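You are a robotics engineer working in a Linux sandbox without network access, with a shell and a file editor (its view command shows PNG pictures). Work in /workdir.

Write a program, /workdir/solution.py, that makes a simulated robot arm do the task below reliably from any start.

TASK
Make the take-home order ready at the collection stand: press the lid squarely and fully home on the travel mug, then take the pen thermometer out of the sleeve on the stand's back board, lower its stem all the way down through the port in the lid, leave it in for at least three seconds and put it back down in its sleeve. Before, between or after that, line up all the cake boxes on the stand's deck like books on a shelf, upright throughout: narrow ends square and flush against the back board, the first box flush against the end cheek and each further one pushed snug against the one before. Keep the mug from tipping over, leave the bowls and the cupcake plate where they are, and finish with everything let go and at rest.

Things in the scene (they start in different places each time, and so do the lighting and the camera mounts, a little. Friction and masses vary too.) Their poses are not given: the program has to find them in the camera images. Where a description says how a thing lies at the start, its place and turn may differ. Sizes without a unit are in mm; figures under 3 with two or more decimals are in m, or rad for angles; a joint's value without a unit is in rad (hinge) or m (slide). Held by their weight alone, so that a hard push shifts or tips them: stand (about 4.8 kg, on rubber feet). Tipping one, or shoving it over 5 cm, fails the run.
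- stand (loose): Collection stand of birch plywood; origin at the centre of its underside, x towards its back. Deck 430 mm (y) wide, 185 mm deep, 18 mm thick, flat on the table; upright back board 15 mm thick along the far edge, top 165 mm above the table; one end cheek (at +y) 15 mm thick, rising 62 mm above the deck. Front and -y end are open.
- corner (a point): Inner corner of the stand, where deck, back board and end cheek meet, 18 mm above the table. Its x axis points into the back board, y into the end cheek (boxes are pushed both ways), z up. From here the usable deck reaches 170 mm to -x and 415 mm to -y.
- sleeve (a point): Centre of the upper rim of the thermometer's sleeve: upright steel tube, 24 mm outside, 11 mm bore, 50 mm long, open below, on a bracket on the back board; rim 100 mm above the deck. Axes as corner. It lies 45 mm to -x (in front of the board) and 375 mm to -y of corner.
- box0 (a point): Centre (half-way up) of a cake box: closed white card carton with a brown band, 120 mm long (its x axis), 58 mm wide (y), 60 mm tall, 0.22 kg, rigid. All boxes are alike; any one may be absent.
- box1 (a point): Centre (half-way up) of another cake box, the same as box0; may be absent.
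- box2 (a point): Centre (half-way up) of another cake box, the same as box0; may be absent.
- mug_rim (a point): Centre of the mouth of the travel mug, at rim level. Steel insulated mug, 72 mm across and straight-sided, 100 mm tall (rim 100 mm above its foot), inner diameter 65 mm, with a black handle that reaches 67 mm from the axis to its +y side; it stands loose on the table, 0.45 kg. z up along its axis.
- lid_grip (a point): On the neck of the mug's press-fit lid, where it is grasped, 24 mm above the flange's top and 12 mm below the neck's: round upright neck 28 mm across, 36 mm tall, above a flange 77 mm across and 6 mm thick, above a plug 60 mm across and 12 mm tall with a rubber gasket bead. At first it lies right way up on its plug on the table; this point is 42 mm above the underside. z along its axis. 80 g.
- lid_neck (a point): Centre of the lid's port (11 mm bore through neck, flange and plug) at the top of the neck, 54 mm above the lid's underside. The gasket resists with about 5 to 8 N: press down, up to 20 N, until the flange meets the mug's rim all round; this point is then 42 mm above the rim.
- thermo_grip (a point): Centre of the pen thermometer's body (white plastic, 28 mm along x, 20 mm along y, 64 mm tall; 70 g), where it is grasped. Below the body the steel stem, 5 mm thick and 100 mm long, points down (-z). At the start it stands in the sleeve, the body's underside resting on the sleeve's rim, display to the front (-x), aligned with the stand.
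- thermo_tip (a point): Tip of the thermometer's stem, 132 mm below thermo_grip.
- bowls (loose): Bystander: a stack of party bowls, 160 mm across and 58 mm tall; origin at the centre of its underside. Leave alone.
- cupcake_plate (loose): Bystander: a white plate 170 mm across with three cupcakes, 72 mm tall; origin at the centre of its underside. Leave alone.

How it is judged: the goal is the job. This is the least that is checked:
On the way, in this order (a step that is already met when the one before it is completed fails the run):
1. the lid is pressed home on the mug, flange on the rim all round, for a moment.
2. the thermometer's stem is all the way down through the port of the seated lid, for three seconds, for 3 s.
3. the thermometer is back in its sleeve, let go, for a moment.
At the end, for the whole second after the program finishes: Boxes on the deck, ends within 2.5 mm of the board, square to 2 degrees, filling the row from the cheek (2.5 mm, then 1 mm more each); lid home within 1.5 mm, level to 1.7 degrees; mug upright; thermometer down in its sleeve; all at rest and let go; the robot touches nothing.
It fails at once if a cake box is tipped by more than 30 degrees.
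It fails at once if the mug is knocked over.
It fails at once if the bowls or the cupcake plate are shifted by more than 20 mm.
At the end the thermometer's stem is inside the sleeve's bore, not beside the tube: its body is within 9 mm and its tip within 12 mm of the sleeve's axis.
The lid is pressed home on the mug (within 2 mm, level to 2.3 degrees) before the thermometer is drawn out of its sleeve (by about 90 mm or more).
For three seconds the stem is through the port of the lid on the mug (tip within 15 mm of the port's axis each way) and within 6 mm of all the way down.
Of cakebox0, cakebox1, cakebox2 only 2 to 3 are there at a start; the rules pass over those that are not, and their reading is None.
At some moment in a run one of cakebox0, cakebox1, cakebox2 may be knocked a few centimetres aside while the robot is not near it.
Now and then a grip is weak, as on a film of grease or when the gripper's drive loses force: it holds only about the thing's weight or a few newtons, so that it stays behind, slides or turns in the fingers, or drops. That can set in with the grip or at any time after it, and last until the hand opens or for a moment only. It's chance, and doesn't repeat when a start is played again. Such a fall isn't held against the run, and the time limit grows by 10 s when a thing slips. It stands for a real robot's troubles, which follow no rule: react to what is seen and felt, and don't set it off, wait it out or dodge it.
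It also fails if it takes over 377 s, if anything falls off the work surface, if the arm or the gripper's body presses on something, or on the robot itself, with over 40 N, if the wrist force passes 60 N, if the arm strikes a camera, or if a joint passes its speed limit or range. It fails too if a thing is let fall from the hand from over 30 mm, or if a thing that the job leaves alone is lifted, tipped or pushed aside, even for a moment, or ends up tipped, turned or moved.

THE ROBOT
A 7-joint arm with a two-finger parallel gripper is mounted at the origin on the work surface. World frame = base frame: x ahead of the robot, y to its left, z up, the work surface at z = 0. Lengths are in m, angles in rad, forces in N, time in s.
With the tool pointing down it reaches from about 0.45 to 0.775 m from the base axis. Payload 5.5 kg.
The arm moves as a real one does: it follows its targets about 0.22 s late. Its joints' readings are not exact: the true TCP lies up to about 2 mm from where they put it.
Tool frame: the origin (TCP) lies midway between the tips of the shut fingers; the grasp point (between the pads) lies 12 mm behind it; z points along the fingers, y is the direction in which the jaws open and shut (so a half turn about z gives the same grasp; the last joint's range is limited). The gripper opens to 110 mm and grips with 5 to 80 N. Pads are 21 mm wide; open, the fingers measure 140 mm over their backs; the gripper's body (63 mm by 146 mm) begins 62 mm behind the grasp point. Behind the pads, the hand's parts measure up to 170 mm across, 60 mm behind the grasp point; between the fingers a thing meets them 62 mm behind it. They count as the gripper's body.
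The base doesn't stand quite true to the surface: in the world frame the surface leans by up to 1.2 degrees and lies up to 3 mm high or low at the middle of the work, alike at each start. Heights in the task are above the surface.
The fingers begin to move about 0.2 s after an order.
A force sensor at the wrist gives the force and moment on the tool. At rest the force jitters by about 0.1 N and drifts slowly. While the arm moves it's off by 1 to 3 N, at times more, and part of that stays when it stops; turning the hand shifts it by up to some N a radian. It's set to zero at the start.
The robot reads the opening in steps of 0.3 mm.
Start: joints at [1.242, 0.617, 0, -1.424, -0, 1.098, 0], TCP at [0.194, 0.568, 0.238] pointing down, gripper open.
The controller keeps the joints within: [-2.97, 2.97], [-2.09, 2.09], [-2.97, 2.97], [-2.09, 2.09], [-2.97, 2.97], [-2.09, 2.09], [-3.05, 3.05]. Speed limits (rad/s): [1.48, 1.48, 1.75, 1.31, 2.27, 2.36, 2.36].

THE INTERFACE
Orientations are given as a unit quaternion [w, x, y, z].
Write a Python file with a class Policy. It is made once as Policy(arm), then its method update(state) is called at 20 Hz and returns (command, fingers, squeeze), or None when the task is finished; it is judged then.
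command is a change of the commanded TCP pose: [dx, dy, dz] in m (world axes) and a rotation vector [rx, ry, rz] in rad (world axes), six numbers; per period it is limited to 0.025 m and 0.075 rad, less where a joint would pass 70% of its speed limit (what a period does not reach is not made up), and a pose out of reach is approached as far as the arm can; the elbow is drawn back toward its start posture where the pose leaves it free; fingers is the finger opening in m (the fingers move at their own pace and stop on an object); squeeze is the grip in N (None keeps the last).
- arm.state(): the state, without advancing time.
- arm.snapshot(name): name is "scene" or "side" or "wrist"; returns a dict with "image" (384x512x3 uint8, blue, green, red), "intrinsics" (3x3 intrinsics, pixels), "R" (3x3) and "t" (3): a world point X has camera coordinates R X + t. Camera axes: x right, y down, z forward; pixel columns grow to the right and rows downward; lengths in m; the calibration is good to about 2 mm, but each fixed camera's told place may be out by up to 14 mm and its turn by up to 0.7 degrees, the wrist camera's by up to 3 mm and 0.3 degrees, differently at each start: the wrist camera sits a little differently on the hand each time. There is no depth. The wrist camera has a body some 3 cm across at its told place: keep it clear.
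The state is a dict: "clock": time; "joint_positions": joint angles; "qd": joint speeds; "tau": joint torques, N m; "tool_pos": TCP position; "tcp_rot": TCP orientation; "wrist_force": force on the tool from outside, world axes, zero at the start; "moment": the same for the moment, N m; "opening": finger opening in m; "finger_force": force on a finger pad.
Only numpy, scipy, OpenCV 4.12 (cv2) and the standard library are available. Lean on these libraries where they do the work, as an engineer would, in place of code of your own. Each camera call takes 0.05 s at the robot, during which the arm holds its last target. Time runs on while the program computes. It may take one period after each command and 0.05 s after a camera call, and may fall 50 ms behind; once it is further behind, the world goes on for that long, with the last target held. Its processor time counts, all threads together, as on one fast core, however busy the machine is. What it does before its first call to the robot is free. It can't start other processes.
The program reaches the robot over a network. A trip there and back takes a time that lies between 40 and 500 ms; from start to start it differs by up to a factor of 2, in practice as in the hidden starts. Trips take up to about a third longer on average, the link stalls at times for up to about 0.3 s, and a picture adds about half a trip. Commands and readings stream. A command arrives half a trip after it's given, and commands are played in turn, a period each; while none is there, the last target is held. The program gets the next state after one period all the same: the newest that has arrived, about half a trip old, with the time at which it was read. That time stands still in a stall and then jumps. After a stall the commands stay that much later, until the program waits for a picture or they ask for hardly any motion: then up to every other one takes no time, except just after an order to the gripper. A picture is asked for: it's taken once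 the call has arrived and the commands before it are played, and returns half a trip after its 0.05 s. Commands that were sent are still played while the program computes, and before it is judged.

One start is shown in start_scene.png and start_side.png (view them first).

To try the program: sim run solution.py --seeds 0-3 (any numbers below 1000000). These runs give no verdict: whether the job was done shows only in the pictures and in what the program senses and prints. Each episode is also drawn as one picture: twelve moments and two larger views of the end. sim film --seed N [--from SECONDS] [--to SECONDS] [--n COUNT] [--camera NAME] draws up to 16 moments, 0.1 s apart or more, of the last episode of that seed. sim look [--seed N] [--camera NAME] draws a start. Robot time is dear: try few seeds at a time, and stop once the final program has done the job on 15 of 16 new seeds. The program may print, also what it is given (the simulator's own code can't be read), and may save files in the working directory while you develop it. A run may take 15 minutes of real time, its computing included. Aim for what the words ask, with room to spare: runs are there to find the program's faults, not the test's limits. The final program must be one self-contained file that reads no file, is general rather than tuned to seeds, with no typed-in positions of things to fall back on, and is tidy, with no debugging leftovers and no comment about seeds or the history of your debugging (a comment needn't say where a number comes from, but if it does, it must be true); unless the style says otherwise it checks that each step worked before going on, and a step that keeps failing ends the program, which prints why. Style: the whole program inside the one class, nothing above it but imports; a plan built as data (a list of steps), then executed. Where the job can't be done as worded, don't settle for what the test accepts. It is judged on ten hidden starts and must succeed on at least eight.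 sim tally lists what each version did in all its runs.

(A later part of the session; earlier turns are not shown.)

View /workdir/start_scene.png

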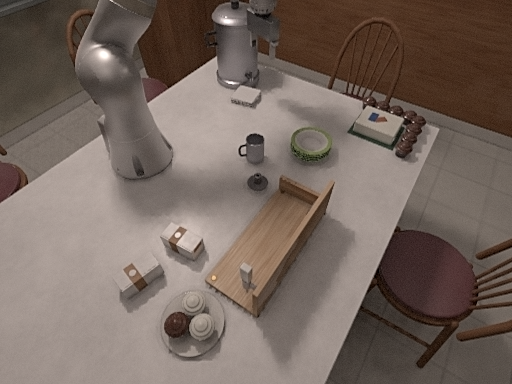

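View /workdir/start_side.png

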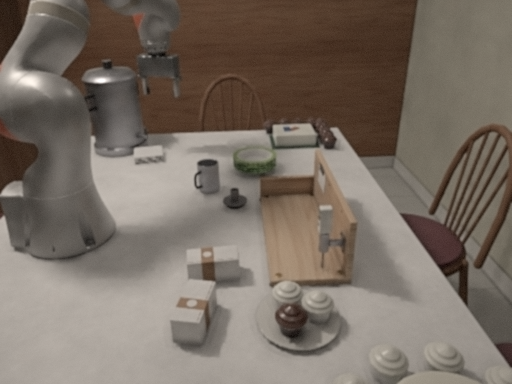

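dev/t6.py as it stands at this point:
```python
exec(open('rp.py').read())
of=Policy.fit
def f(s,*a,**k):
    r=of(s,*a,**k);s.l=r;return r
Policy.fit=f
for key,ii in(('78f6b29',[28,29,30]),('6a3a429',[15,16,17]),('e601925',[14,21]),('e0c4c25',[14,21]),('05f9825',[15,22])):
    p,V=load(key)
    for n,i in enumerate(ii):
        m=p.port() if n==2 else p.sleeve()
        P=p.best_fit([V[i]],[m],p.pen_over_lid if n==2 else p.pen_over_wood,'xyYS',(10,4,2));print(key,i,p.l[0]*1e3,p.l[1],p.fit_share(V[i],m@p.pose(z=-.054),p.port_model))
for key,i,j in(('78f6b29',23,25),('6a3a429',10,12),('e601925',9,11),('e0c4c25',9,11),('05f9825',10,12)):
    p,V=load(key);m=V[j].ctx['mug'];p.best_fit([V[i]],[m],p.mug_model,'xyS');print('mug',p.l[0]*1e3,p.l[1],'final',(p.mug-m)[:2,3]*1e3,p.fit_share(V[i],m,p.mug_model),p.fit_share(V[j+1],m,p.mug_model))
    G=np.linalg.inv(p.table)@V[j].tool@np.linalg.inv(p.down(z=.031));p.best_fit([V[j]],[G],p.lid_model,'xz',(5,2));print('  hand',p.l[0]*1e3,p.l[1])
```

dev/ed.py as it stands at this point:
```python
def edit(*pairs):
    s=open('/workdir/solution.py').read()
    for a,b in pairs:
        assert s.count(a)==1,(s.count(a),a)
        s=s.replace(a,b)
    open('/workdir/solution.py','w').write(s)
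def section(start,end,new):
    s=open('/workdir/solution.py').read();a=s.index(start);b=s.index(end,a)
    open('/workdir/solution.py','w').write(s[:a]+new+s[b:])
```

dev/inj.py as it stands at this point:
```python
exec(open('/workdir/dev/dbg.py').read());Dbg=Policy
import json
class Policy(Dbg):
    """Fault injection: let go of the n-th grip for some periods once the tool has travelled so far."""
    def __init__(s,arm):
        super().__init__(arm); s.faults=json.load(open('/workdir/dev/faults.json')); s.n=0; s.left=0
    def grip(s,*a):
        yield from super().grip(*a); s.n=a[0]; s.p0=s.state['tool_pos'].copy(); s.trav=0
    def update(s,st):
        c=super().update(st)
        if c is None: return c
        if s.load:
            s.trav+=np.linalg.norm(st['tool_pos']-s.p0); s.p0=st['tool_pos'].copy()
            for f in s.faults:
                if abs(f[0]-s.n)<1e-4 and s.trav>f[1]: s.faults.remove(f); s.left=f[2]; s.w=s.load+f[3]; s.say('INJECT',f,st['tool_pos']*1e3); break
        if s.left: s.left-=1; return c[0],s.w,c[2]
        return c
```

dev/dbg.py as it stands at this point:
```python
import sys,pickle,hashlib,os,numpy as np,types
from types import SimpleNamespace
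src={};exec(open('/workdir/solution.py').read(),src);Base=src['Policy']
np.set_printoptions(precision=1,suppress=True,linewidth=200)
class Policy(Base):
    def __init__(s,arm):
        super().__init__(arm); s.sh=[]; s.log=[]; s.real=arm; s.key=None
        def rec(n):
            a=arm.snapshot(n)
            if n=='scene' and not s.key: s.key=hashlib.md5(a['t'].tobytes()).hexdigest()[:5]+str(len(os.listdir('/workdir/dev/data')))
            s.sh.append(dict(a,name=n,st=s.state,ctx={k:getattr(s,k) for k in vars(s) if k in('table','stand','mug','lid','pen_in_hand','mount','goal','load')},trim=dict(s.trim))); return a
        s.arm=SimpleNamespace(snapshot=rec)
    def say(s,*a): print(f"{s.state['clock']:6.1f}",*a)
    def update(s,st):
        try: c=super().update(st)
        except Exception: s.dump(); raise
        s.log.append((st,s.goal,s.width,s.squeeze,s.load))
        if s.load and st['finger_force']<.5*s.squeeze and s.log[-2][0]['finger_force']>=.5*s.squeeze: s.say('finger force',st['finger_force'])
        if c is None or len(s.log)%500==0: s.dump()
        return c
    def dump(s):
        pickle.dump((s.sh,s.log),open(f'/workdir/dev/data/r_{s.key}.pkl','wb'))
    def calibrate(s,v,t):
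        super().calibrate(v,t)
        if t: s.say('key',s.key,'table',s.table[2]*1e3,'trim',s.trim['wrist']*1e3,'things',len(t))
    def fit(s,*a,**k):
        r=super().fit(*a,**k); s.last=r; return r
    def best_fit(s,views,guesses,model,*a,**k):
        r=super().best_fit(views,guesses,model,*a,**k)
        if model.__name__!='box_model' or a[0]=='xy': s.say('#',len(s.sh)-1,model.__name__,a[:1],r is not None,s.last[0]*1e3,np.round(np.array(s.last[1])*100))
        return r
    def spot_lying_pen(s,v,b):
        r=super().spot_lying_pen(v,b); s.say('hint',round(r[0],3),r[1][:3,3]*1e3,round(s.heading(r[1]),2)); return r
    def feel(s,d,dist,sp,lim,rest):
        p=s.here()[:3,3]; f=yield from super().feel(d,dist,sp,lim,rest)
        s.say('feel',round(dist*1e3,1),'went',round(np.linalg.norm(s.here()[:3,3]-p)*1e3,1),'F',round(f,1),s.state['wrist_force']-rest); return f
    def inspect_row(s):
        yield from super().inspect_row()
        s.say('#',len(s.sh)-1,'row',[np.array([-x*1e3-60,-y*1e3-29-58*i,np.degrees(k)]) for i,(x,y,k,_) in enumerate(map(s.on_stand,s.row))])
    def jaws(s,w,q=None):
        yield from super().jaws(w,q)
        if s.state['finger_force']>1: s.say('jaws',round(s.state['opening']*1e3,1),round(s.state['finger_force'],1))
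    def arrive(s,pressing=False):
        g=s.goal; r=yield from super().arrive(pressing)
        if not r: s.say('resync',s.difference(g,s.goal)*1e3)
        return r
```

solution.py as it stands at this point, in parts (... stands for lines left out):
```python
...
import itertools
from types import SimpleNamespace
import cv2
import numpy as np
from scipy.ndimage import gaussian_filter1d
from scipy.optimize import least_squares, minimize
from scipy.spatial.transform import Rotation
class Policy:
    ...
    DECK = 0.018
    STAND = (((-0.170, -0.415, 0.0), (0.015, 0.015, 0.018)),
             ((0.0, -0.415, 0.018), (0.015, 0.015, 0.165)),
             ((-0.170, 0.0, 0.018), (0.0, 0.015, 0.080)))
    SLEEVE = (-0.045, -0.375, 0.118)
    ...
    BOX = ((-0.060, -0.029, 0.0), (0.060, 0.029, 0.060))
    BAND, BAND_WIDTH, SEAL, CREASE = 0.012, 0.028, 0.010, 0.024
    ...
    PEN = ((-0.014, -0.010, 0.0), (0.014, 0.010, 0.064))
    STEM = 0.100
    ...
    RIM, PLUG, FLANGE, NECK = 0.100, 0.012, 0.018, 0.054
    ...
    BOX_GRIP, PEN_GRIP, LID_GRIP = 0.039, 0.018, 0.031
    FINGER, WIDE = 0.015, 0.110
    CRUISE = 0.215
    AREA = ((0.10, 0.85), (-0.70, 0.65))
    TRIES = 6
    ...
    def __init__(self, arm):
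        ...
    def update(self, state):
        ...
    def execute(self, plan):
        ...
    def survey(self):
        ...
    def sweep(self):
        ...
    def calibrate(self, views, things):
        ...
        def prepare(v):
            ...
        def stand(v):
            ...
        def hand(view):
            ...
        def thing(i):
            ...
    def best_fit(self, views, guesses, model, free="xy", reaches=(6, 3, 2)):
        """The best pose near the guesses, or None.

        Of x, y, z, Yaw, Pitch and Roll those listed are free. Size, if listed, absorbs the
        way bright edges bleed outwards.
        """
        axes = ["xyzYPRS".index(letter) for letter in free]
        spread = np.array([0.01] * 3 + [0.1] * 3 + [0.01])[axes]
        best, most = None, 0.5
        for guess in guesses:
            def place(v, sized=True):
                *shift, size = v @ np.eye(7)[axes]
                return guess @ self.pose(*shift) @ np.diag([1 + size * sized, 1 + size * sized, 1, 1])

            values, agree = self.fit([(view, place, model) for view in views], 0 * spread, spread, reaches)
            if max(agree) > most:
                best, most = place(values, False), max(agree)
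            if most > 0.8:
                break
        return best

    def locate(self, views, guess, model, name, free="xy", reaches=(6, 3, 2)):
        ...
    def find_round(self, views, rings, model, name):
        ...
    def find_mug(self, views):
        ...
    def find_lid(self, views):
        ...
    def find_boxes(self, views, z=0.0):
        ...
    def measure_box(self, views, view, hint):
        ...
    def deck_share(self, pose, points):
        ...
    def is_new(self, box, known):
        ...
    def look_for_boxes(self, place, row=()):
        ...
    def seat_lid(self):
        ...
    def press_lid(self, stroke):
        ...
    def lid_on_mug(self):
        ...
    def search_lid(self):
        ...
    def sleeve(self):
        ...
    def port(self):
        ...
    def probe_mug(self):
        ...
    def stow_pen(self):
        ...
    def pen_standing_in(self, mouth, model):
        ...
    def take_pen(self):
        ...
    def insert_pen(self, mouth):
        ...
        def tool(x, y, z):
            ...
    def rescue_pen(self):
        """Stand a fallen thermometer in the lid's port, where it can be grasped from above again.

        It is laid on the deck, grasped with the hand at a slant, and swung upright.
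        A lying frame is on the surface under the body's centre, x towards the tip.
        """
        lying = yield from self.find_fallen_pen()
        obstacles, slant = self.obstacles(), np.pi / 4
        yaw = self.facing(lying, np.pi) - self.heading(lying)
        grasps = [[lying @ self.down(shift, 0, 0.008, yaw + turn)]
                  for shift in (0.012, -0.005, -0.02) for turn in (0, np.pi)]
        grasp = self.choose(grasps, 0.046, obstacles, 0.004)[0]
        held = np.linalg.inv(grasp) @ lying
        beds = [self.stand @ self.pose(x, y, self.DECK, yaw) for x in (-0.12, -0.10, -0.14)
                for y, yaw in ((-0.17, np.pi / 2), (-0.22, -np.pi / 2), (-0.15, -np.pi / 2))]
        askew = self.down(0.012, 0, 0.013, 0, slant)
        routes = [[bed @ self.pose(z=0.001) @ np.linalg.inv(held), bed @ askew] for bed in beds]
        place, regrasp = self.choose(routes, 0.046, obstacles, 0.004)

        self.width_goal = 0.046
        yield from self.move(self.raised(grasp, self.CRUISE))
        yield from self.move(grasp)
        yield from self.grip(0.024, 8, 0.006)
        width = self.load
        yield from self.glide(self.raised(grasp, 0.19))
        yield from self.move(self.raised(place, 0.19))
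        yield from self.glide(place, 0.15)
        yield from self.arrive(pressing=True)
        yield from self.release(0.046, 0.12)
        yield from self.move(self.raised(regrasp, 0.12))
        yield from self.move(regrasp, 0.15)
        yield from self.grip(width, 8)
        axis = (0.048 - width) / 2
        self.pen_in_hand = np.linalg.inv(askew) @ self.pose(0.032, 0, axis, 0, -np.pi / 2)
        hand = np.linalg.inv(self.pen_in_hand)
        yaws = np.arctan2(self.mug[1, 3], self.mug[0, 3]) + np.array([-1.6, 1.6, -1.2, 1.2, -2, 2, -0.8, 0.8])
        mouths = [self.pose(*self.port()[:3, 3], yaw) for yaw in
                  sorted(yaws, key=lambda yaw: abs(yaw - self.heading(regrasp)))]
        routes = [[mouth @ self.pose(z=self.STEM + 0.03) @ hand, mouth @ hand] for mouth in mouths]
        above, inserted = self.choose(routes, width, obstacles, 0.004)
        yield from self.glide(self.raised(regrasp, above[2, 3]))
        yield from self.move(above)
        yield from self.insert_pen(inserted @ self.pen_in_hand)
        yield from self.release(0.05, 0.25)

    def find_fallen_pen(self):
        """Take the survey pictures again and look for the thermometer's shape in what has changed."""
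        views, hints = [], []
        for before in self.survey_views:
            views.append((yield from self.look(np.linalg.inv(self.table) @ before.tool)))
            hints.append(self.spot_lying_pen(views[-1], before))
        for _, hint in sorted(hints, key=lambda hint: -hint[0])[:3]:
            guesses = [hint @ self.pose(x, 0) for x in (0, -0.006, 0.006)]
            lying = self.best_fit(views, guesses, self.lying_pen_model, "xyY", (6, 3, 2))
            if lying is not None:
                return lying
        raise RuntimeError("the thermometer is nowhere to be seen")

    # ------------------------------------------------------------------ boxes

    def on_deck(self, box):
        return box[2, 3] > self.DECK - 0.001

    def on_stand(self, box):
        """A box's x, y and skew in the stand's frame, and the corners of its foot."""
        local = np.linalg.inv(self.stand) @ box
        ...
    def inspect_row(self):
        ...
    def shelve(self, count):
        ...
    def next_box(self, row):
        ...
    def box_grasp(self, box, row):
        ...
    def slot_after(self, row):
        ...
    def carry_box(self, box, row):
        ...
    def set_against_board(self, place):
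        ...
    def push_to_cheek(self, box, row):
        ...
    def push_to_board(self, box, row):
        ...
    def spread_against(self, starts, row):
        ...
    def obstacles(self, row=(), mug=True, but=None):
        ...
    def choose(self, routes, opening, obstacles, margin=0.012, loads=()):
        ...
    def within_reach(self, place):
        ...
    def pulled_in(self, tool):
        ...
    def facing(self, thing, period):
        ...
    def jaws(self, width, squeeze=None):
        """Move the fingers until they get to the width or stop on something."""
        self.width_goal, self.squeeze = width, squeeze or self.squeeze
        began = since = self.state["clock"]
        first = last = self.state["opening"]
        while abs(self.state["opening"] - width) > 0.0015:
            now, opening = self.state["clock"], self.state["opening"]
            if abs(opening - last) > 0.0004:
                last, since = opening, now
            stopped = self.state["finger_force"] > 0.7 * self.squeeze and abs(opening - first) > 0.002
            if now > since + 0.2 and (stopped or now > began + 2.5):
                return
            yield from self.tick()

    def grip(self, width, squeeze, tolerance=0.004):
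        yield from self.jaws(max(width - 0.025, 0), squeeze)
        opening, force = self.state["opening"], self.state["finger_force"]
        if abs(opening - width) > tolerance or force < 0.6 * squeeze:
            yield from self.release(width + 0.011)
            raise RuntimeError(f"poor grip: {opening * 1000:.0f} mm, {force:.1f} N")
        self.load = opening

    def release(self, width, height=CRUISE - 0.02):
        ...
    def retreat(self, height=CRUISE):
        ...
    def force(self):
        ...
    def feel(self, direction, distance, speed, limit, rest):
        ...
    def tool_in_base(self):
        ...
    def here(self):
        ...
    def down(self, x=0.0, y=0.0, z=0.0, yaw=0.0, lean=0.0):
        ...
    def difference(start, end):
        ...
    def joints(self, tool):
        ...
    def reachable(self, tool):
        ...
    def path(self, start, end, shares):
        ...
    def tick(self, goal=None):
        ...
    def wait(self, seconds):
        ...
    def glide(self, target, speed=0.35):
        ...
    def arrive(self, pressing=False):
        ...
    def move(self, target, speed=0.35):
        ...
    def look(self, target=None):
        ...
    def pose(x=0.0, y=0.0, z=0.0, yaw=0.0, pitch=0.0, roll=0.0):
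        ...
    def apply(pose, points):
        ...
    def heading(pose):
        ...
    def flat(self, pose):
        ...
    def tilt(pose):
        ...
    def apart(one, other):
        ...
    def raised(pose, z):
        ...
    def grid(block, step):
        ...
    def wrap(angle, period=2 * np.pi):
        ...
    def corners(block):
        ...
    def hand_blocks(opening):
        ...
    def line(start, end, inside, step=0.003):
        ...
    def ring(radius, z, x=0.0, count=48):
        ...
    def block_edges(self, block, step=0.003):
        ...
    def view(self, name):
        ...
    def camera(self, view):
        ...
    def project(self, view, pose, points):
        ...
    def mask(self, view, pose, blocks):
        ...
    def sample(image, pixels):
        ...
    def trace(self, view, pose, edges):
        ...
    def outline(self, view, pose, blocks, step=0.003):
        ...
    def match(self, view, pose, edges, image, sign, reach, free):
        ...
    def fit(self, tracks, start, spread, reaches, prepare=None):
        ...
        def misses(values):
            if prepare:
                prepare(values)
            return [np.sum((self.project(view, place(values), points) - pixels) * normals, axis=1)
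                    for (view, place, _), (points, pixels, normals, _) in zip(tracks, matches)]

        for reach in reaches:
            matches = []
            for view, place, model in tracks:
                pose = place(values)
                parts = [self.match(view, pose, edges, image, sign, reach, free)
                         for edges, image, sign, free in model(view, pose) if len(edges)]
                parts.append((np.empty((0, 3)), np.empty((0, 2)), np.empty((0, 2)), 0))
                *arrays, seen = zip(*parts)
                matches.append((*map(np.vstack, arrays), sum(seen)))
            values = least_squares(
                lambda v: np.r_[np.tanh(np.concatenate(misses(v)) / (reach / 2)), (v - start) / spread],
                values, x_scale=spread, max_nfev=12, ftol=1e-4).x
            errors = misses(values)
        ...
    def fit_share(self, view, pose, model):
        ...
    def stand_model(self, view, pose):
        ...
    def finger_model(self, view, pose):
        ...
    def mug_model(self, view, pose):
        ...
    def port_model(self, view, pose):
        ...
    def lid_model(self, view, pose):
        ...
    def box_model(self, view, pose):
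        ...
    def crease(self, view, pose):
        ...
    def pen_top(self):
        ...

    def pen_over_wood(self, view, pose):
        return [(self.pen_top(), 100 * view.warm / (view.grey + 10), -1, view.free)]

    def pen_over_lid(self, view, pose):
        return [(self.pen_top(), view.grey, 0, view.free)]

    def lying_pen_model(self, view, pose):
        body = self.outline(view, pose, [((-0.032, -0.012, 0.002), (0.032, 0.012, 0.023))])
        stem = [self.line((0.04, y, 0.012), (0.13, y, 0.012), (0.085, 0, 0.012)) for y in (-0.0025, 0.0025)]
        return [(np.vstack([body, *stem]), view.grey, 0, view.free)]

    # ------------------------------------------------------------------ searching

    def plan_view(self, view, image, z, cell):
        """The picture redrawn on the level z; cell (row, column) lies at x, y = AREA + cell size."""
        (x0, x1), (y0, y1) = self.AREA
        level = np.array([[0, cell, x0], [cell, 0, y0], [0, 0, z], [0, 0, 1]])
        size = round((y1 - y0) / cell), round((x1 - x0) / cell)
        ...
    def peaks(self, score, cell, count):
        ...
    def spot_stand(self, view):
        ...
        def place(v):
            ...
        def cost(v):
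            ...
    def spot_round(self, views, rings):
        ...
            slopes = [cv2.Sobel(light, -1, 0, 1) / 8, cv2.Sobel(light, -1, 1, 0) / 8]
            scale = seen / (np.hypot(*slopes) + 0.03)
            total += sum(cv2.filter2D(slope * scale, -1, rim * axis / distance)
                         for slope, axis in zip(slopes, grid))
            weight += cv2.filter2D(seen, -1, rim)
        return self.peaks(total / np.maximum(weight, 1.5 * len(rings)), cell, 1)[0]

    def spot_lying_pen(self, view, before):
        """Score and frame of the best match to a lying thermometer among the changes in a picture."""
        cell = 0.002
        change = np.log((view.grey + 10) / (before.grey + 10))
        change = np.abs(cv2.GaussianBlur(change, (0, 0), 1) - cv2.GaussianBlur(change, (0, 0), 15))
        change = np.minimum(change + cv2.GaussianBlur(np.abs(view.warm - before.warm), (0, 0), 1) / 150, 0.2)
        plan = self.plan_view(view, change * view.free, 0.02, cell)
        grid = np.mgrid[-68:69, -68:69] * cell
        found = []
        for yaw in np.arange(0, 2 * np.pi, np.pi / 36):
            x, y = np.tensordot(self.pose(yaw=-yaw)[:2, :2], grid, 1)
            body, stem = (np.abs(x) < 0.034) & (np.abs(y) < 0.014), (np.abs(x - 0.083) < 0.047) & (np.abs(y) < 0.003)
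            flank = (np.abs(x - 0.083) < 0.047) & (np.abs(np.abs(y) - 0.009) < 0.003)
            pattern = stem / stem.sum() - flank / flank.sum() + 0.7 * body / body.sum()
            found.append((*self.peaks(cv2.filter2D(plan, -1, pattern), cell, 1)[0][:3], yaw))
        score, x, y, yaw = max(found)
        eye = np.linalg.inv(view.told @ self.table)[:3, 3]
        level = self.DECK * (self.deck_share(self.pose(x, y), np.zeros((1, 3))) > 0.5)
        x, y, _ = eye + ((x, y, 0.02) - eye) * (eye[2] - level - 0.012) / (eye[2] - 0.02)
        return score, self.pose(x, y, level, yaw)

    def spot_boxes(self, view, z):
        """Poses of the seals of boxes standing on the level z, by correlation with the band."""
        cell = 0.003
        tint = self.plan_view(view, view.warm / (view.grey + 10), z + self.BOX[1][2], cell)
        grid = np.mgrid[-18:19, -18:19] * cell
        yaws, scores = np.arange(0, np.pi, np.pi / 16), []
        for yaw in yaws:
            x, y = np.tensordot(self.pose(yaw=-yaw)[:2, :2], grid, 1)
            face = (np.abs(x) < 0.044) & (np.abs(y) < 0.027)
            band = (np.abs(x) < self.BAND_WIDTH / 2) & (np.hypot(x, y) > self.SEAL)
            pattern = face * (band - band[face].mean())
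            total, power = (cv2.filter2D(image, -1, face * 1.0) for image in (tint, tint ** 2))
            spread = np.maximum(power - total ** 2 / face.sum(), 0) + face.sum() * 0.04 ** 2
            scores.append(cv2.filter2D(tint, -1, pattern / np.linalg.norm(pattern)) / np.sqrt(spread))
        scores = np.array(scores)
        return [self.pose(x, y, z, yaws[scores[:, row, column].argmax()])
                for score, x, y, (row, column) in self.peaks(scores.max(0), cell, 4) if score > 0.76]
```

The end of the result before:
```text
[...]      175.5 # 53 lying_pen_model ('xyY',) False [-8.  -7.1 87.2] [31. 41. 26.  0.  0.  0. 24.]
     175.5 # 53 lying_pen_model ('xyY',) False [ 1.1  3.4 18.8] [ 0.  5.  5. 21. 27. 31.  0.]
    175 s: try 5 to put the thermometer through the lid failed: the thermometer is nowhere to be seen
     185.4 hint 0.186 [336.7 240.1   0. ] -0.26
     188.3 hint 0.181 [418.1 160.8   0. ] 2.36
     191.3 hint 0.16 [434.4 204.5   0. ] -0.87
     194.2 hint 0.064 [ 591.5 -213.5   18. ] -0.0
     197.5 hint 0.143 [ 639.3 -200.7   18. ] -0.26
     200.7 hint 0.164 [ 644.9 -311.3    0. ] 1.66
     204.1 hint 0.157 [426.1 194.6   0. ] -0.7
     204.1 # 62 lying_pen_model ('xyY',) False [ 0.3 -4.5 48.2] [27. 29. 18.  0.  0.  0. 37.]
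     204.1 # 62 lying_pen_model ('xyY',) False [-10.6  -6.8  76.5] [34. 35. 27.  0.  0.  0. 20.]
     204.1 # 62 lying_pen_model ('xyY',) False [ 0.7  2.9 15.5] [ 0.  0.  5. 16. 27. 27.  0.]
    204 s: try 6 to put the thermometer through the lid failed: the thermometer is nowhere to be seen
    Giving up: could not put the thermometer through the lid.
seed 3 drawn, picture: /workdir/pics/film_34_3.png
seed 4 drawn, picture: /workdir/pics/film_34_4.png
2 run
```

```bash
cd /workdir/dev; cat > t6.py <<'E'
exec(open('rp.py').read())
ims=[]
for key,b,a in(('6a3a431',2,18),('78f6b31',2,20)):
    p,V=load(key)
    ims+=[V[a+k].image for k in range(7)]+[V[a-2].image]
    ims+=[np.dstack([(abs(V[a+k].grey-V[b+k].grey)*5).clip(0,255).astype('u1')]*3) for k in range(7)]+[V[a-1].image]
mont(ims,4,s=.7)
E
python3 t6.py
```

View /workdir/m.png

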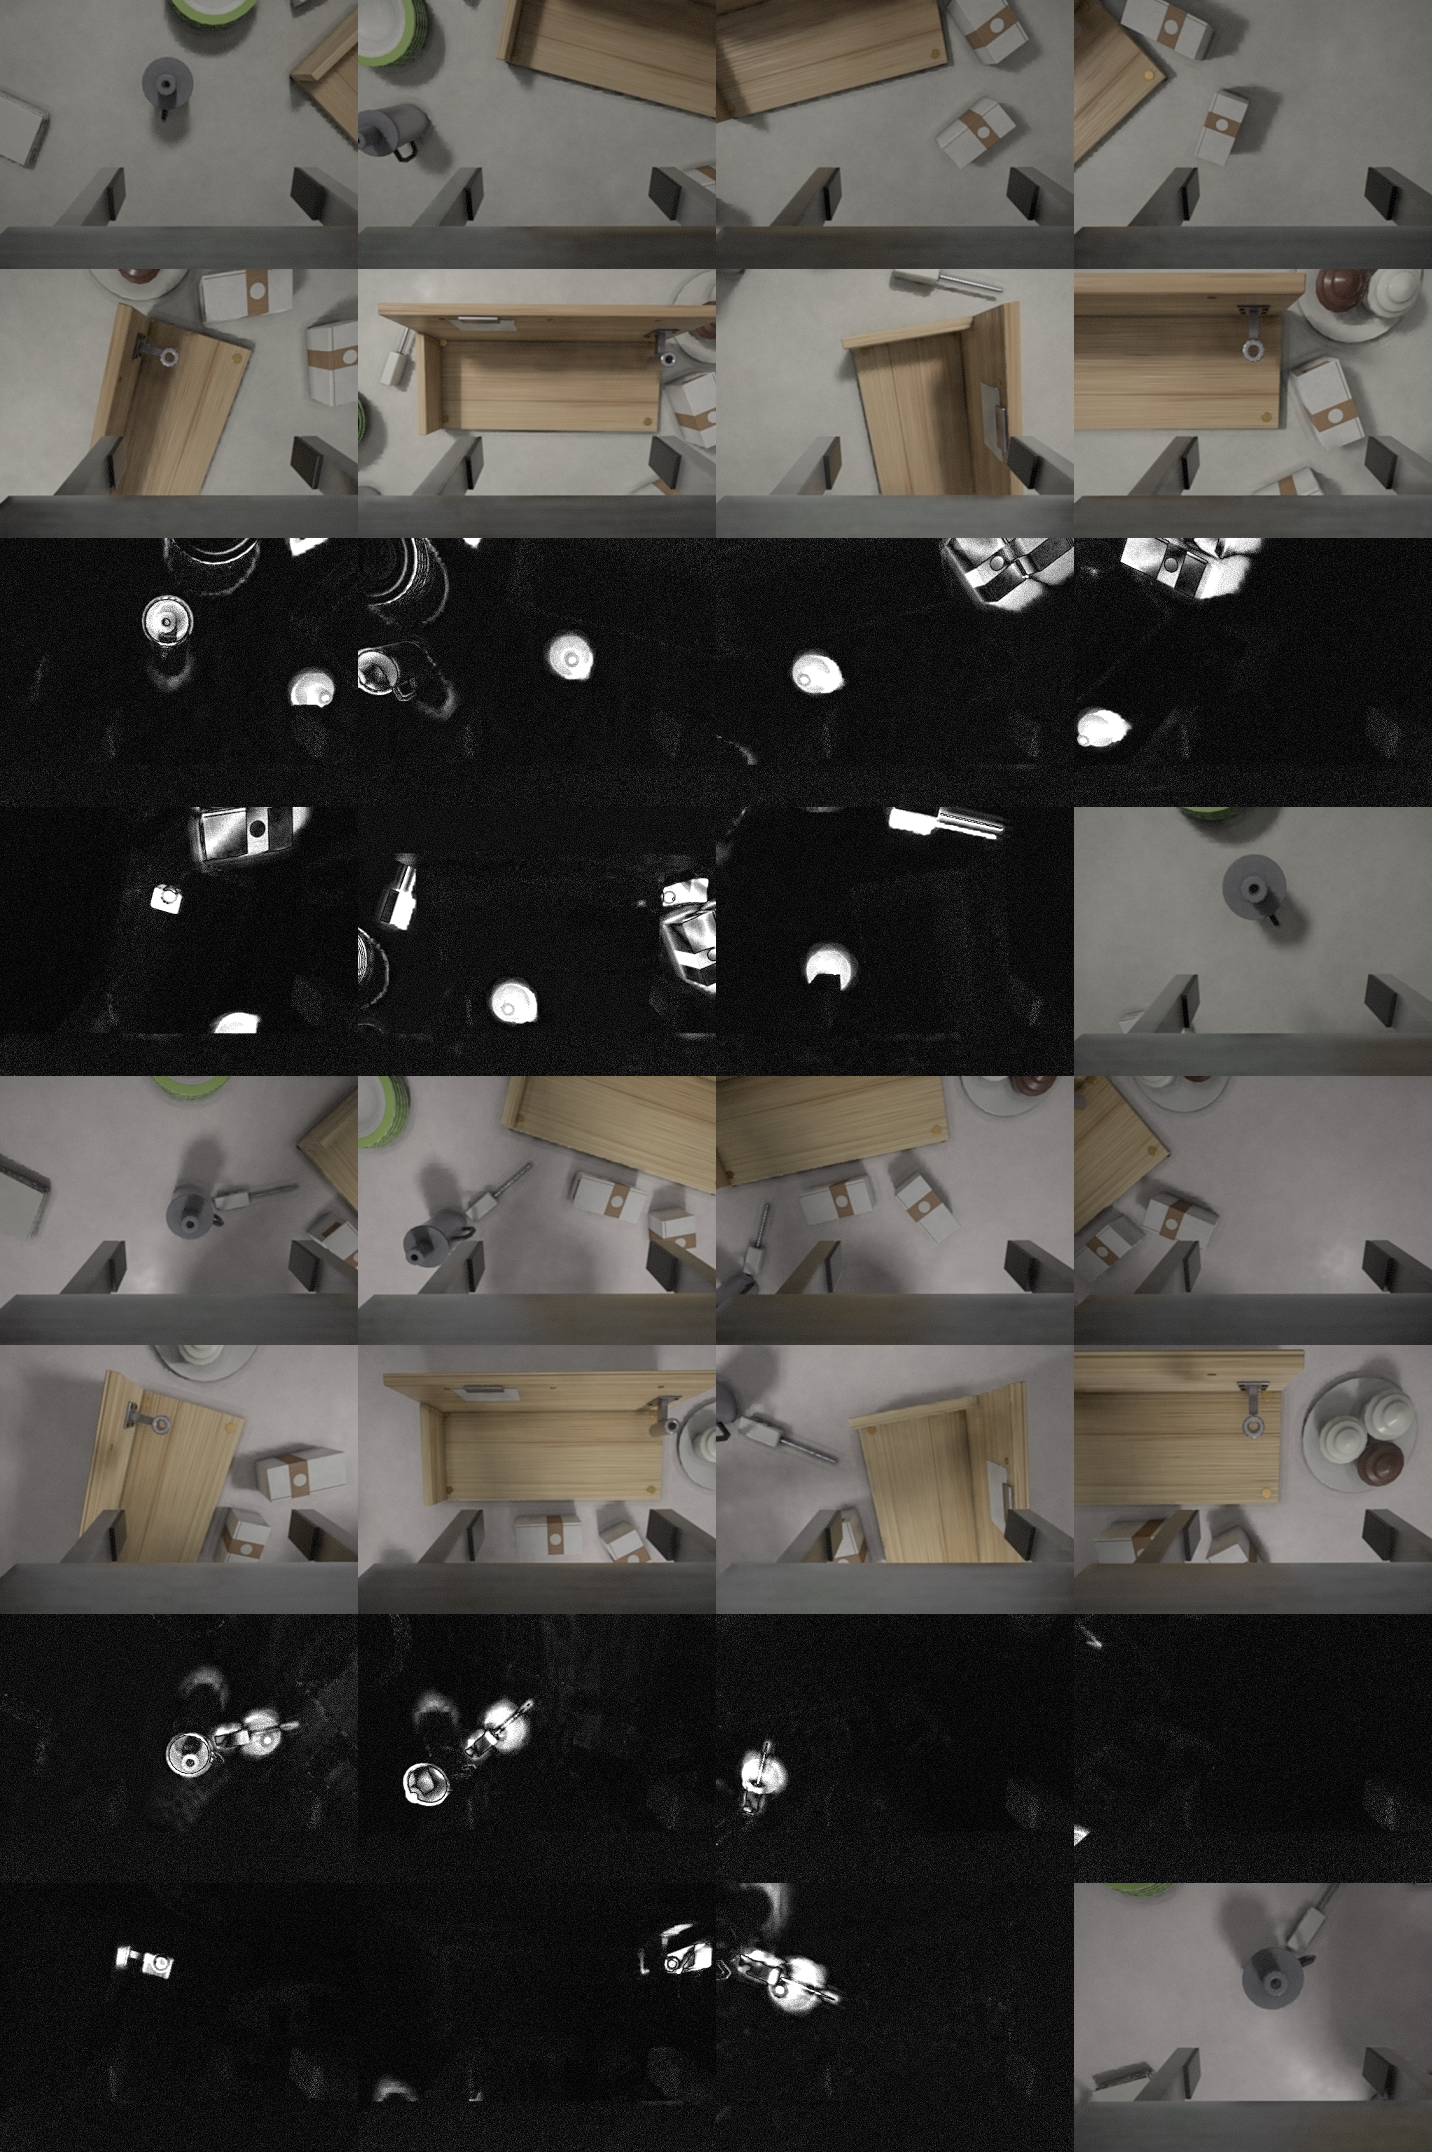

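```bash
cd /workdir/dev; python3 - <<'E'
from ed import *
section('    def spot_lying_pen(self','    def spot_boxes(self','''    def spot_lying_pen(self, views, changes, level):
        """Best matches (score, frame) to a lying thermometer's edges within the changed areas."""
        cell = 0.002
        edges = weight = 0
        for view, changed in zip(views, changes):
            slope = cv2.Sobel(self.plan_view(view, np.log(view.grey + 10), level + 0.014, cell), -1, 0, 1) + 1j * \\
                cv2.Sobel(self.plan_view(view, np.log(view.grey + 10), level + 0.014, cell), -1, 1, 0)
            seen = cv2.erode(self.plan_view(view, view.free, level + 0.014, cell), np.ones((5, 5)))
            # Squaring makes the direction of an edge count, but not its sense.
            edges += seen * self.plan_view(view, changed, level + 0.014, cell) * slope ** 2 / (abs(slope) ** 2 + 0.06)
            weight += seen
        edges = (edges / np.maximum(weight, 1)).astype(np.complex64)
        grid = np.mgrid[-68:69, -68:69] * cell
        found = []
        for yaw in np.arange(0, 2 * np.pi, np.pi / 48):
            x, y = np.abs(np.tensordot(self.pose(yaw=-yaw)[:2, :2], grid, 1) - np.array([0, 0])[:, None, None])
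            x = np.tensordot(self.pose(yaw=-yaw)[0, :2], grid, 1)
            along = -np.ascontiguousarray((edges * np.exp(-2j * yaw)).real, np.float32)
            stem = (abs(x - 0.083) < 0.047) & (y < 0.004)
            sides = (abs(x) < 0.03) & (abs(y - 0.012) < 0.004)
            ends = (abs(abs(x) - 0.032) < 0.003) & (y < 0.01)
            score = np.minimum(cv2.filter2D(along, -1, stem / stem.sum()),
                               cv2.filter2D(along, -1, sides / sides.sum() - ends / ends.sum()))
            best, x, y, _ = self.peaks(score, cell, 1)[0]
            found.append((best, x, y, level, yaw))
        return sorted(found, reverse=True)

''')
E
cat > t6.py <<'E'
exec(open('rp.py').read())
of=Policy.fit
def f(s,*a,**k):
    r=of(s,*a,**k);s.l=r;return r
Policy.fit=f
ims=[]
for key,b,a in(('6a3a431',2,18),('78f6b31',2,20)):
    p,V=load(key);W=V[a:a+7]
    ch=[cv2.dilate((abs(cv2.blur(w.grey-o.grey,(3,3)))>8).astype('f4'),np.ones((7,7))) for w,o in zip(W,V[b:])]
    for lev in(0,.018):
        t=time.time();F=p.spot_lying_pen(W,ch,lev);print(time.time()-t);print(np.array(F[:12])*[1,1e3,1e3,1,1])
        if lev==0:
            G=p.pose(*F[0][1:]);P=p.best_fit(W,[G],p.lying_pen_model,'xyY',(4,2));print(p.l)
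            if P is None: P=G
            for k in np.argsort(p.l[1])[-3:]: ims.append(crop(p,W[k],P,p.lying_pen_model(W[k],P)[0][0][:,0],100))
mont(ims,3)
E
OMP_NUM_THREADS=1 python3 t6.py
```

View /workdir/m.png

```text
2.003359794616699
[[  0.56 652.   264.     0.     5.83]
 [  0.54 656.   268.     0.     5.76]
 [  0.54 650.   256.     0.     5.96]
 [  0.51 640.   252.     0.     5.89]
 [  0.5  640.   252.     0.     6.02]
 [  0.5  658.   270.     0.     5.69]
 [  0.46 658.   276.     0.     5.63]
 [  0.45 640.   248.     0.     6.09]
 [  0.37 714.   244.     0.     2.81]
 [  0.35 456.   338.     0.     6.15]
 [  0.35 658.   276.     0.     5.56]
 [  0.35 590.   286.     0.     2.42]]
(array([-0.  ,  0.  ,  0.02]), [np.float64(0.55), np.float64(0.0), np.float64(0.0), np.float64(0.0), np.float64(0.0), np.float64(0.46715328467153283), np.float64(0.38613861386138615)])
1.991666555404663
[[  0.5  650.   256.     0.02   5.83]
 [  0.49 650.   258.     0.02   5.76]
 [  0.48 646.   244.     0.02   5.96]
 [  0.48 646.   244.     0.02   6.02]
 [  0.48 652.   264.     0.02   5.69]
 [  0.47 648.   256.     0.02   5.89]
 [  0.41 646.   242.     0.02   6.09]
 [  0.41 654.   266.     0.02   5.63]
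 [  0.39 712.   238.     0.02   2.88]
 [  0.35 712.   238.     0.02   2.95]
 [  0.34 458.   358.     0.02   0.  ]
 [  0.32 712.   240.     0.02   3.01]]
1.9803211688995361
[[  0.67 396.   216.     0.     5.63]
 [  0.62 400.   220.     0.     5.56]
 [  0.62 394.   210.     0.     5.69]
 [  0.57 398.   216.     0.     5.5 ]
 [  0.56 388.   206.     0.     5.76]
 [  0.53 402.   222.     0.     5.43]
 [  0.51 408.   226.     0.     5.37]
 [  0.47 386.   202.     0.     5.83]
 [  0.42 412.   228.     0.     5.3 ]
 [  0.38 386.   200.     0.     5.89]
 [  0.36 384.   194.     0.     5.96]
 [  0.34 380.   282.     0.     5.24]]
(array([ 0.  , -0.  ,  0.02]), [np.float64(0.6296296296296297), np.float64(0.5170454545454546), np.float64(0.42105263157894735), np.float64(0.0), np.float64(0.0), np.float64(0.0), np.float64(0.5954198473282443)])
1.9887738227844238
[[  0.49 402.   208.     0.02   5.56]
 [  0.47 404.   214.     0.02   5.5 ]
 [  0.46 402.   214.     0.02   5.63]
 [  0.45 400.   210.     0.02   5.69]
 [  0.39 398.   208.     0.02   5.76]
 [  0.37 406.   216.     0.02   5.43]
 [  0.33 394.   278.     0.02   5.17]
 [  0.32 392.   278.     0.02   5.24]
 [  0.32 396.   204.     0.02   5.83]
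 [  0.3  406.   218.     0.02   5.37]
 [  0.29 392.   278.     0.02   5.3 ]
 [  0.28 398.   280.     0.02   5.11]]
```

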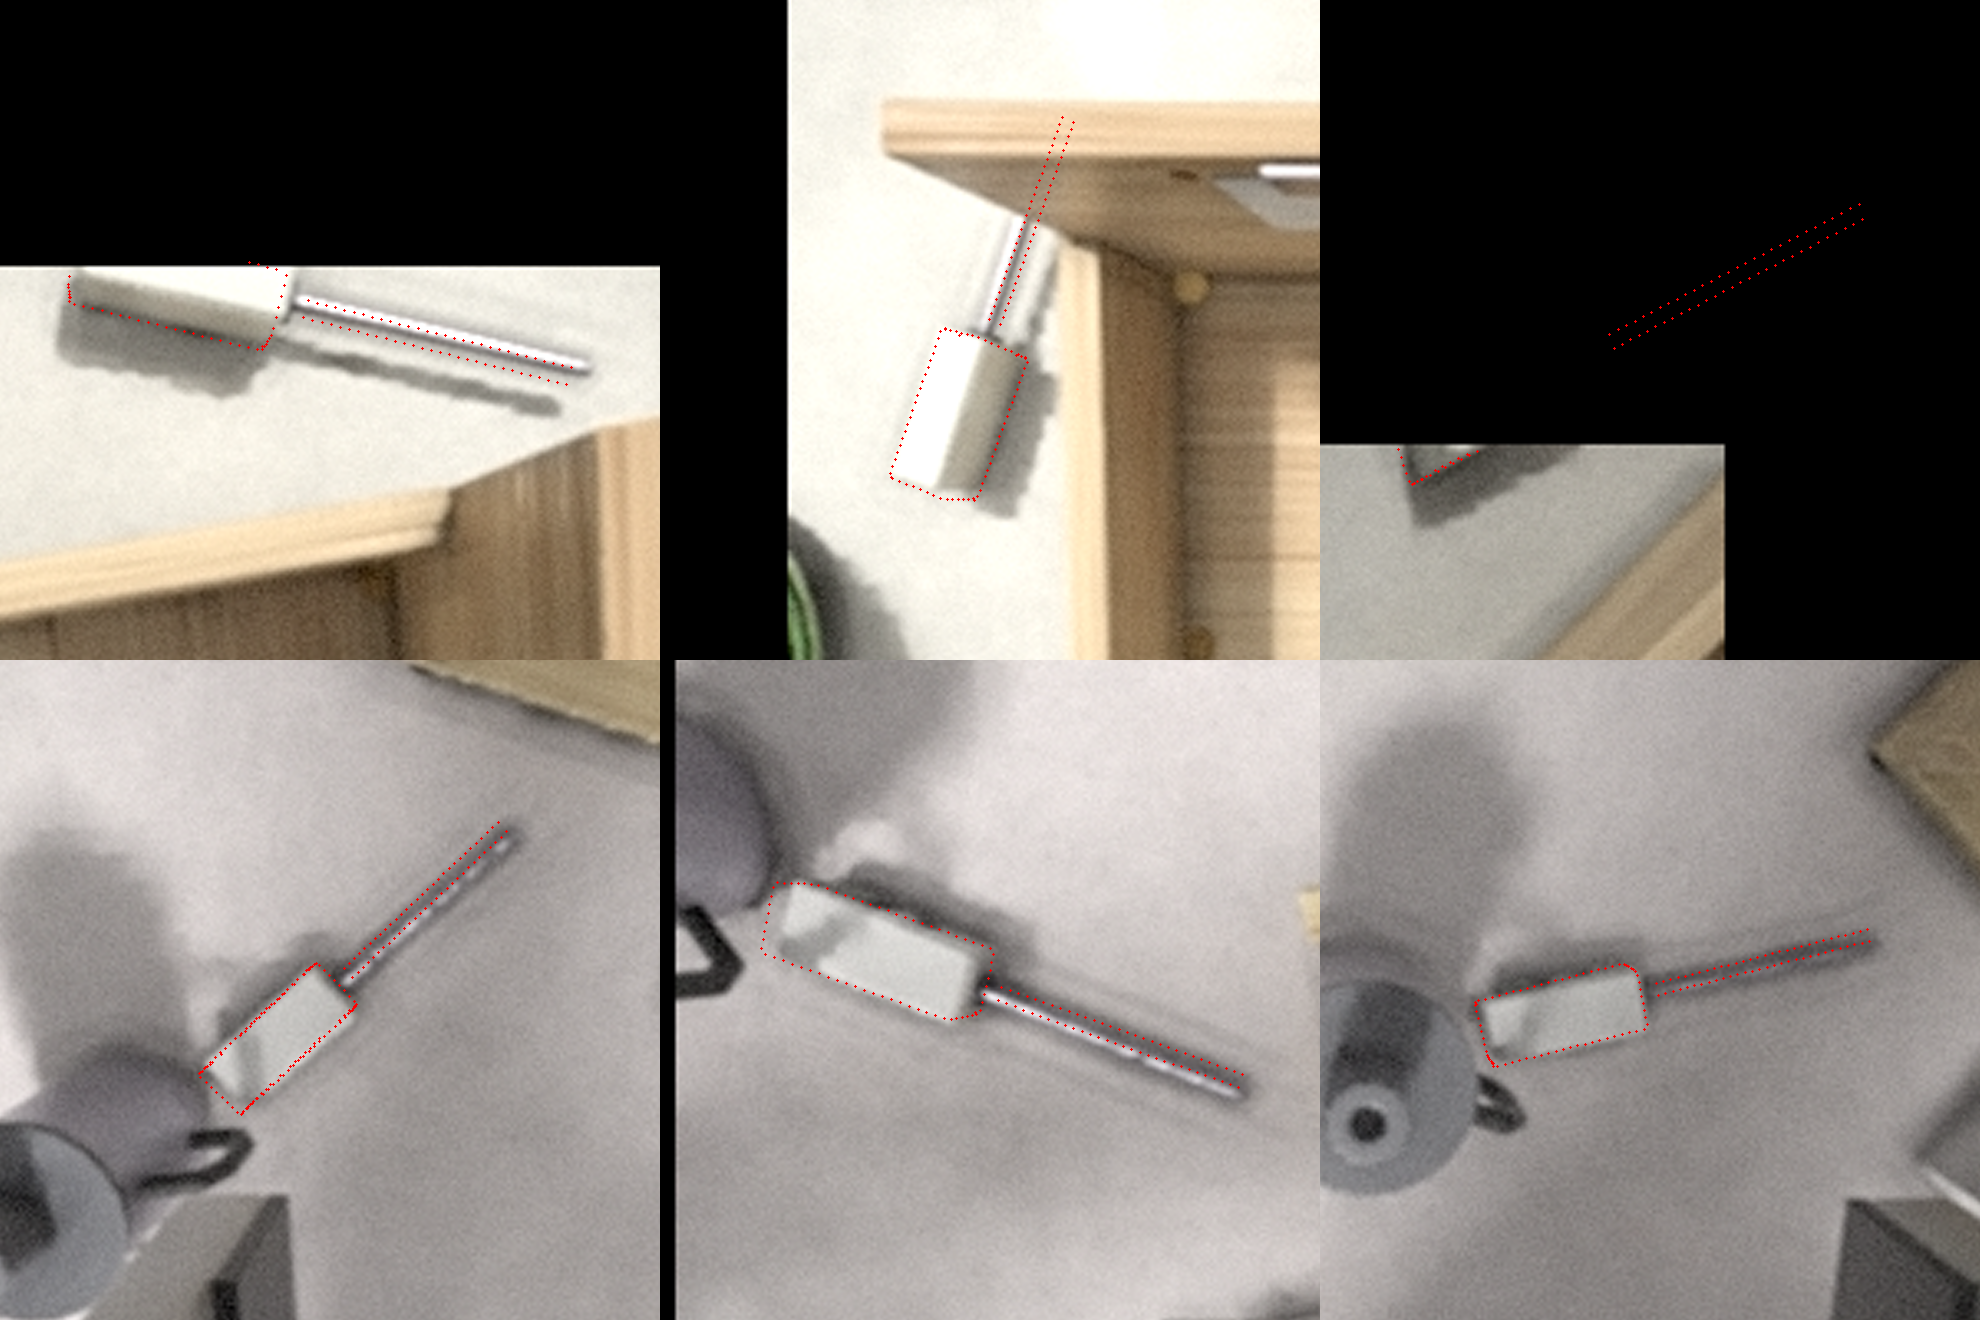

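```bash
cd /workdir/dev; python3 - <<'E'
from ed import *
section('    def spot_lying_pen(self','    def spot_boxes(self','''    def spot_lying_pen(self, views, changes, level):
        """Score and frame of the best match to a lying thermometer's edges in the changed areas."""
        cell = 0.002
        edges = weight = 0
        for view, changed in zip(views, changes):
            light, seen, changed = (self.plan_view(view, image, level + 0.014, cell)
                                    for image in (np.log(view.grey + 10), view.free, changed))
            seen = cv2.erode(seen, np.ones((5, 5)))
            slope = cv2.Sobel(light, -1, 0, 1) + 1j * cv2.Sobel(light, -1, 1, 0)
            # Squaring keeps an edge's direction and drops which side is the brighter.
            edges += seen * changed * slope ** 2 / (abs(slope) ** 2 + 0.06)
            weight += seen
        edges /= np.maximum(weight, 1)
        grid = np.mgrid[-68:69, -68:69] * cell
        found = []
        for yaw in np.arange(0, 2 * np.pi, np.pi / 48):
            x, y = np.tensordot(self.pose(yaw=-yaw)[:2, :2], grid, 1)
            along = -(edges * np.exp(-2j * yaw)).real.astype(np.float32)
            stem = (abs(x - 0.083) < 0.047) & (abs(y) < 0.004)
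            sides = (abs(x) < 0.03) & (abs(abs(y) - 0.012) < 0.004)
            ends = (abs(abs(x) - 0.032) < 0.003) & (abs(y) < 0.01)
            score = np.minimum(cv2.filter2D(along, -1, stem / stem.sum()),
                               cv2.filter2D(along, -1, sides / sides.sum() - ends / ends.sum()))
            found.append((*self.peaks(score, cell, 1)[0][:3], yaw))
        score, x, y, yaw = max(found)
        return score, self.pose(x, y, level, yaw)

''')
section('    def lying_pen_model(','    # ------------------------------------------------------------------ searching','')
section('    def find_fallen_pen(','    # ------------------------------------------------------------------ boxes','''    def find_fallen_pen(self):
        """Take the survey pictures again and look for the thermometer's shape in what has changed."""
        views, changes = [], []
        for before in self.survey_views:
            views.append((yield from self.look(np.linalg.inv(self.table) @ before.tool)))
            changed = abs(cv2.blur(views[-1].grey - before.grey, (3, 3))) > 8
            changes.append(cv2.dilate(changed.astype(np.float32), np.ones((7, 7))))
        score, lying = self.spot_lying_pen(views, changes, 0)
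        if score < 0.4 or self.deck_share(lying, [(0, 0, 0)]):
            score, lying = self.spot_lying_pen(views, changes, self.DECK)
            score *= self.deck_share(lying, [(0, 0, 0)])
        if score < 0.4:
            raise RuntimeError("the thermometer is nowhere to be seen")
        return lying

''')
edit(('''        grasps = [[lying @ self.down(shift, 0, 0.008, yaw + turn)]
                  for shift in (0.012, -0.005, -0.02) for turn in (0, np.pi)]
''','''        grasps = [[lying @ self.down(shift, 0, z, yaw + turn, lean)]
                  for z, lean in ((0.008, 0), (0.013, 0), (0.012, 0.4), (0.012, -0.4))
                  for shift in (0.012, 0.022, 0) for turn in (0, np.pi)]
'''),
('''            values = least_squares(
                lambda v: np.r_[np.tanh(np.concatenate(misses(v)) / (reach / 2)), (v - start) / spread],
                values, x_scale=spread, max_nfev=12, ftol=1e-4).x
''','''            values = values + least_squares(
                lambda step: np.r_[np.tanh(np.concatenate(misses(values + step)) / (reach / 2)),
                                   (values + step - start) / spread],
                0 * values, x_scale=spread, max_nfev=12, ftol=1e-4).x
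'''),
("force < 0.6 * squeeze","force < 0.85 * squeeze"),
("            if most > 0.8:","            if most > 0.75:"),
("now > began + 2.5","now > began + 2"))
s=open('dbg.py').read()
s=s.replace("spot_lying_pen(s,v,b)","spot_lying_pen(s,*a)").replace("spot_lying_pen(v,b)","spot_lying_pen(*a)").replace("a[0]=='xy'","a[:1]==('xy',)")
open('dbg.py','w').write(s)
E
echo '[[0.020,0.16,8,0.002]]' > faults.json; cd ..;  sim run dev/inj.py --seeds 4,5 2>&1 | cut -c1-170
```

```text
seed 4: ran (210.72 s, 8.64 s of it while the program computed)
  peaks (forces smoothed over 0.04 s; joint_speed as a share of its limit): {'wrist_N': 18.08, 'joint_speed': 0.49}
  printed:
      17.0 # 8 mug_model ('xyS',) True [  0.8   0.4 -19.8] [100. 100.   0.   0.   0.   0.   0.]
      17.0 # 8 lid_model ('xyS',) True [ 0.2 -1.  27.3] [82. 82. 56.  0.  0.  0. 75.]
      17.0 key 78f6b33 table [ -0.8 -12.8 999.9   2.1] trim [ 0.3  0.4  2.  -5.5  1.4 -3.6  2.2] things 4
      23.1 # 9 mug_model ('xyS',) True [  0.9  -0.1 -21.4] [100.]
      25.1 # 10 lid_model ('xy',) True [0.7 0. ] [89.]
      27.9 jaws 28.1 7.0
      30.6 # 11 lid_model ('xz',) True [2.2 5.8] [24.]
      36.1 feel 19.0 went 18.9 F 15.8 [-0.7 -0.8 15.8]
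      39.9 # 13 lid_model ('xyzPR',) True [  0.6  -0.3  -0.9 -11.1  -1. ] [97. 94.]
      43.4 # 14 pen_over_wood ('xyYS',) True [-1.   0.6  0.2  2.6] [94.]
      46.6 jaws 19.8 7.0
      48.1 INJECT [0.02, 0.16, 8, 0.002] [ 634.3 -194.9  293.4]
      48.5 finger force 0.0
    49 s: try 1 to put the thermometer through the lid failed: it slipped out of the fingers
      71.2 hint 0.626 [636.  34.   0.] -2.23
      71.2 hint 0.699 [638.  30.  18.] -2.29
      79.9 jaws 28.7 7.7
     113.6 jaws 28.4 7.8
     121.9 feel 11.0 went 10.5 F 17.9 [ 1.   0.6 17.9]
     124.2 feel 11.0 went 6.3 F 18.3 [ 1.3  0.4 18.3]
     126.6 feel 11.0 went 10.8 F 0.3 [ 0.   0.1 -0.1]
     129.8 feel 12.0 went 2.3 F 18.0 [ 0.7  1.  18. ]
     133.2 # 24 pen_over_lid ('xyYS',) True [  1.2  -2.2 323.1  -9.4] [80.]
     136.7 jaws 20.1 7.0
     141.9 feel 11.0 went 10.8 F 1.2 [-0. -0.  0.]
     145.7 feel 12.0 went 4.2 F 16.2 [-1.9 -1.6 16.2]
     156.0 feel 11.0 went 10.8 F 0.2 [ 0.  -0.2  0.1]
     158.8 feel 12.0 went 0.6 F 15.6 [-1.3  0.9 15.6]
     161.9 # 25 pen_over_wood ('xyYS',) True [-1.4 -0.  -2.1  4.3] [93.]
     168.2 jaws 58.0 8.0
     174.6 feel 9.0 went 2.7 F 19.8 [-3.6 -1.1 19.8]
     177.1 feel 7.0 went 7.0 F 3.3 [-3.3  0.1  1.6]
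     181.7 jaws 58.9 6.0
     185.5 # 28 row [array([-0.1, -0.1, -0.1])]
     191.7 jaws 58.0 8.0
     194.8 # 30 box_model ('xy',) True [-0.1 -0.4] [100.]
     197.8 feel 9.0 went 4.2 F 19.3 [-3.7 -0.8 19.3]
     200.3 feel 7.0 went 7.0 F 10.3 [-10.4  -0.6   4.5]
     205.0 jaws 59.2 6.0
     208.8 # 31 row [array([-0.1,  0. , -0.1]), array([-0.2,  0.2,  0. ])]
    209 s: the order is ready.
seed 5: ran (189.47 s, 24.77 s of it while the program computed)
  peaks (forces smoothed over 0.04 s; joint_speed as a share of its limit): {'wrist_N': 16.45, 'joint_speed': 0.49}
  printed:
      17.1 # 8 mug_model ('xyS',) True [  0.3   0.5 -21. ] [100. 100.   0.   0.   0.   0.   0.]
      17.1 # 8 lid_model ('xyS',) True [-0.8 -0.8  0.4] [73. 89. 63.  0.  0.  0. 90.]
      17.1 key a08c833 table [  1.9 -14.7 999.9   0.8] trim [ 1.3 -0.7  0.6 -0.2  0.9 -2.4  2.6] things 4
      23.6 # 9 mug_model ('xyS',) True [  1.2   0.3 -12.5] [90.]
      25.8 # 10 lid_model ('xy',) True [ 0.7 -0.2] [92.]
      28.6 jaws 28.1 7.0
      31.5 # 11 lid_model ('xz',) True [0.7 4.6] [42.]
      36.8 feel 19.0 went 17.4 F 16.3 [-1.1 -1.8 16.3]
      40.9 # 13 lid_model ('xyzPR',) True [ 0.7 -0.5  0.2 -3.8 -6.3] [92. 90.]
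      44.6 # 14 pen_over_wood ('xyYS',) True [-0.7  1.2 -3.1 -7.9] [91.]
      47.7 jaws 19.8 7.0
      49.3 INJECT [0.02, 0.16, 8, 0.002] [ 645.1 -255.5  295.1]
      49.6 finger force 0.0
    50 s: try 1 to put the thermometer through the lid failed: it slipped out of the fingers
      72.9 hint 0.619 [640. -46.   0.] -1.31
      72.9 hint 0.635 [636. -42.  18.] -1.31
    73 s: try 2 to put the thermometer through the lid failed: there is no room for the hand
      79.7 # 24 pen_over_wood ('xyYS',) False [ -5.5   2.  -32.4  -0.1] [19.]
     100.7 hint 0.621 [640. -48.   0.] -1.31
     100.7 hint 0.642 [636. -42.  18.] -1.31
    101 s: try 3 to put the thermometer through the lid failed: there is no room for the hand
     127.9 hint 0.616 [640. -48.   0.] -1.31
     127.9 hint 0.636 [636. -42.  18.] -1.31
    128 s: try 4 to put the thermometer through the lid failed: there is no room for the hand
     156.1 hint 0.614 [640. -46.   0.] -1.31
     156.1 hint 0.623 [636. -42.  18.] -1.31
    156 s: try 5 to put the thermometer through the lid failed: there is no room for the hand
     183.3 hint 0.616 [640. -46.   0.] -1.31
     183.3 hint 0.63 [636. -42.  18.] -1.31
    183 s: try 6 to put the thermometer through the lid failed: there is no room for the hand
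    Giving up: could not put the thermometer through the lid.
seed 4 drawn, picture: /workdir/pics/film_36_4.png
seed 5 drawn, picture: /workdir/pics/film_36_5.png
2 run
```

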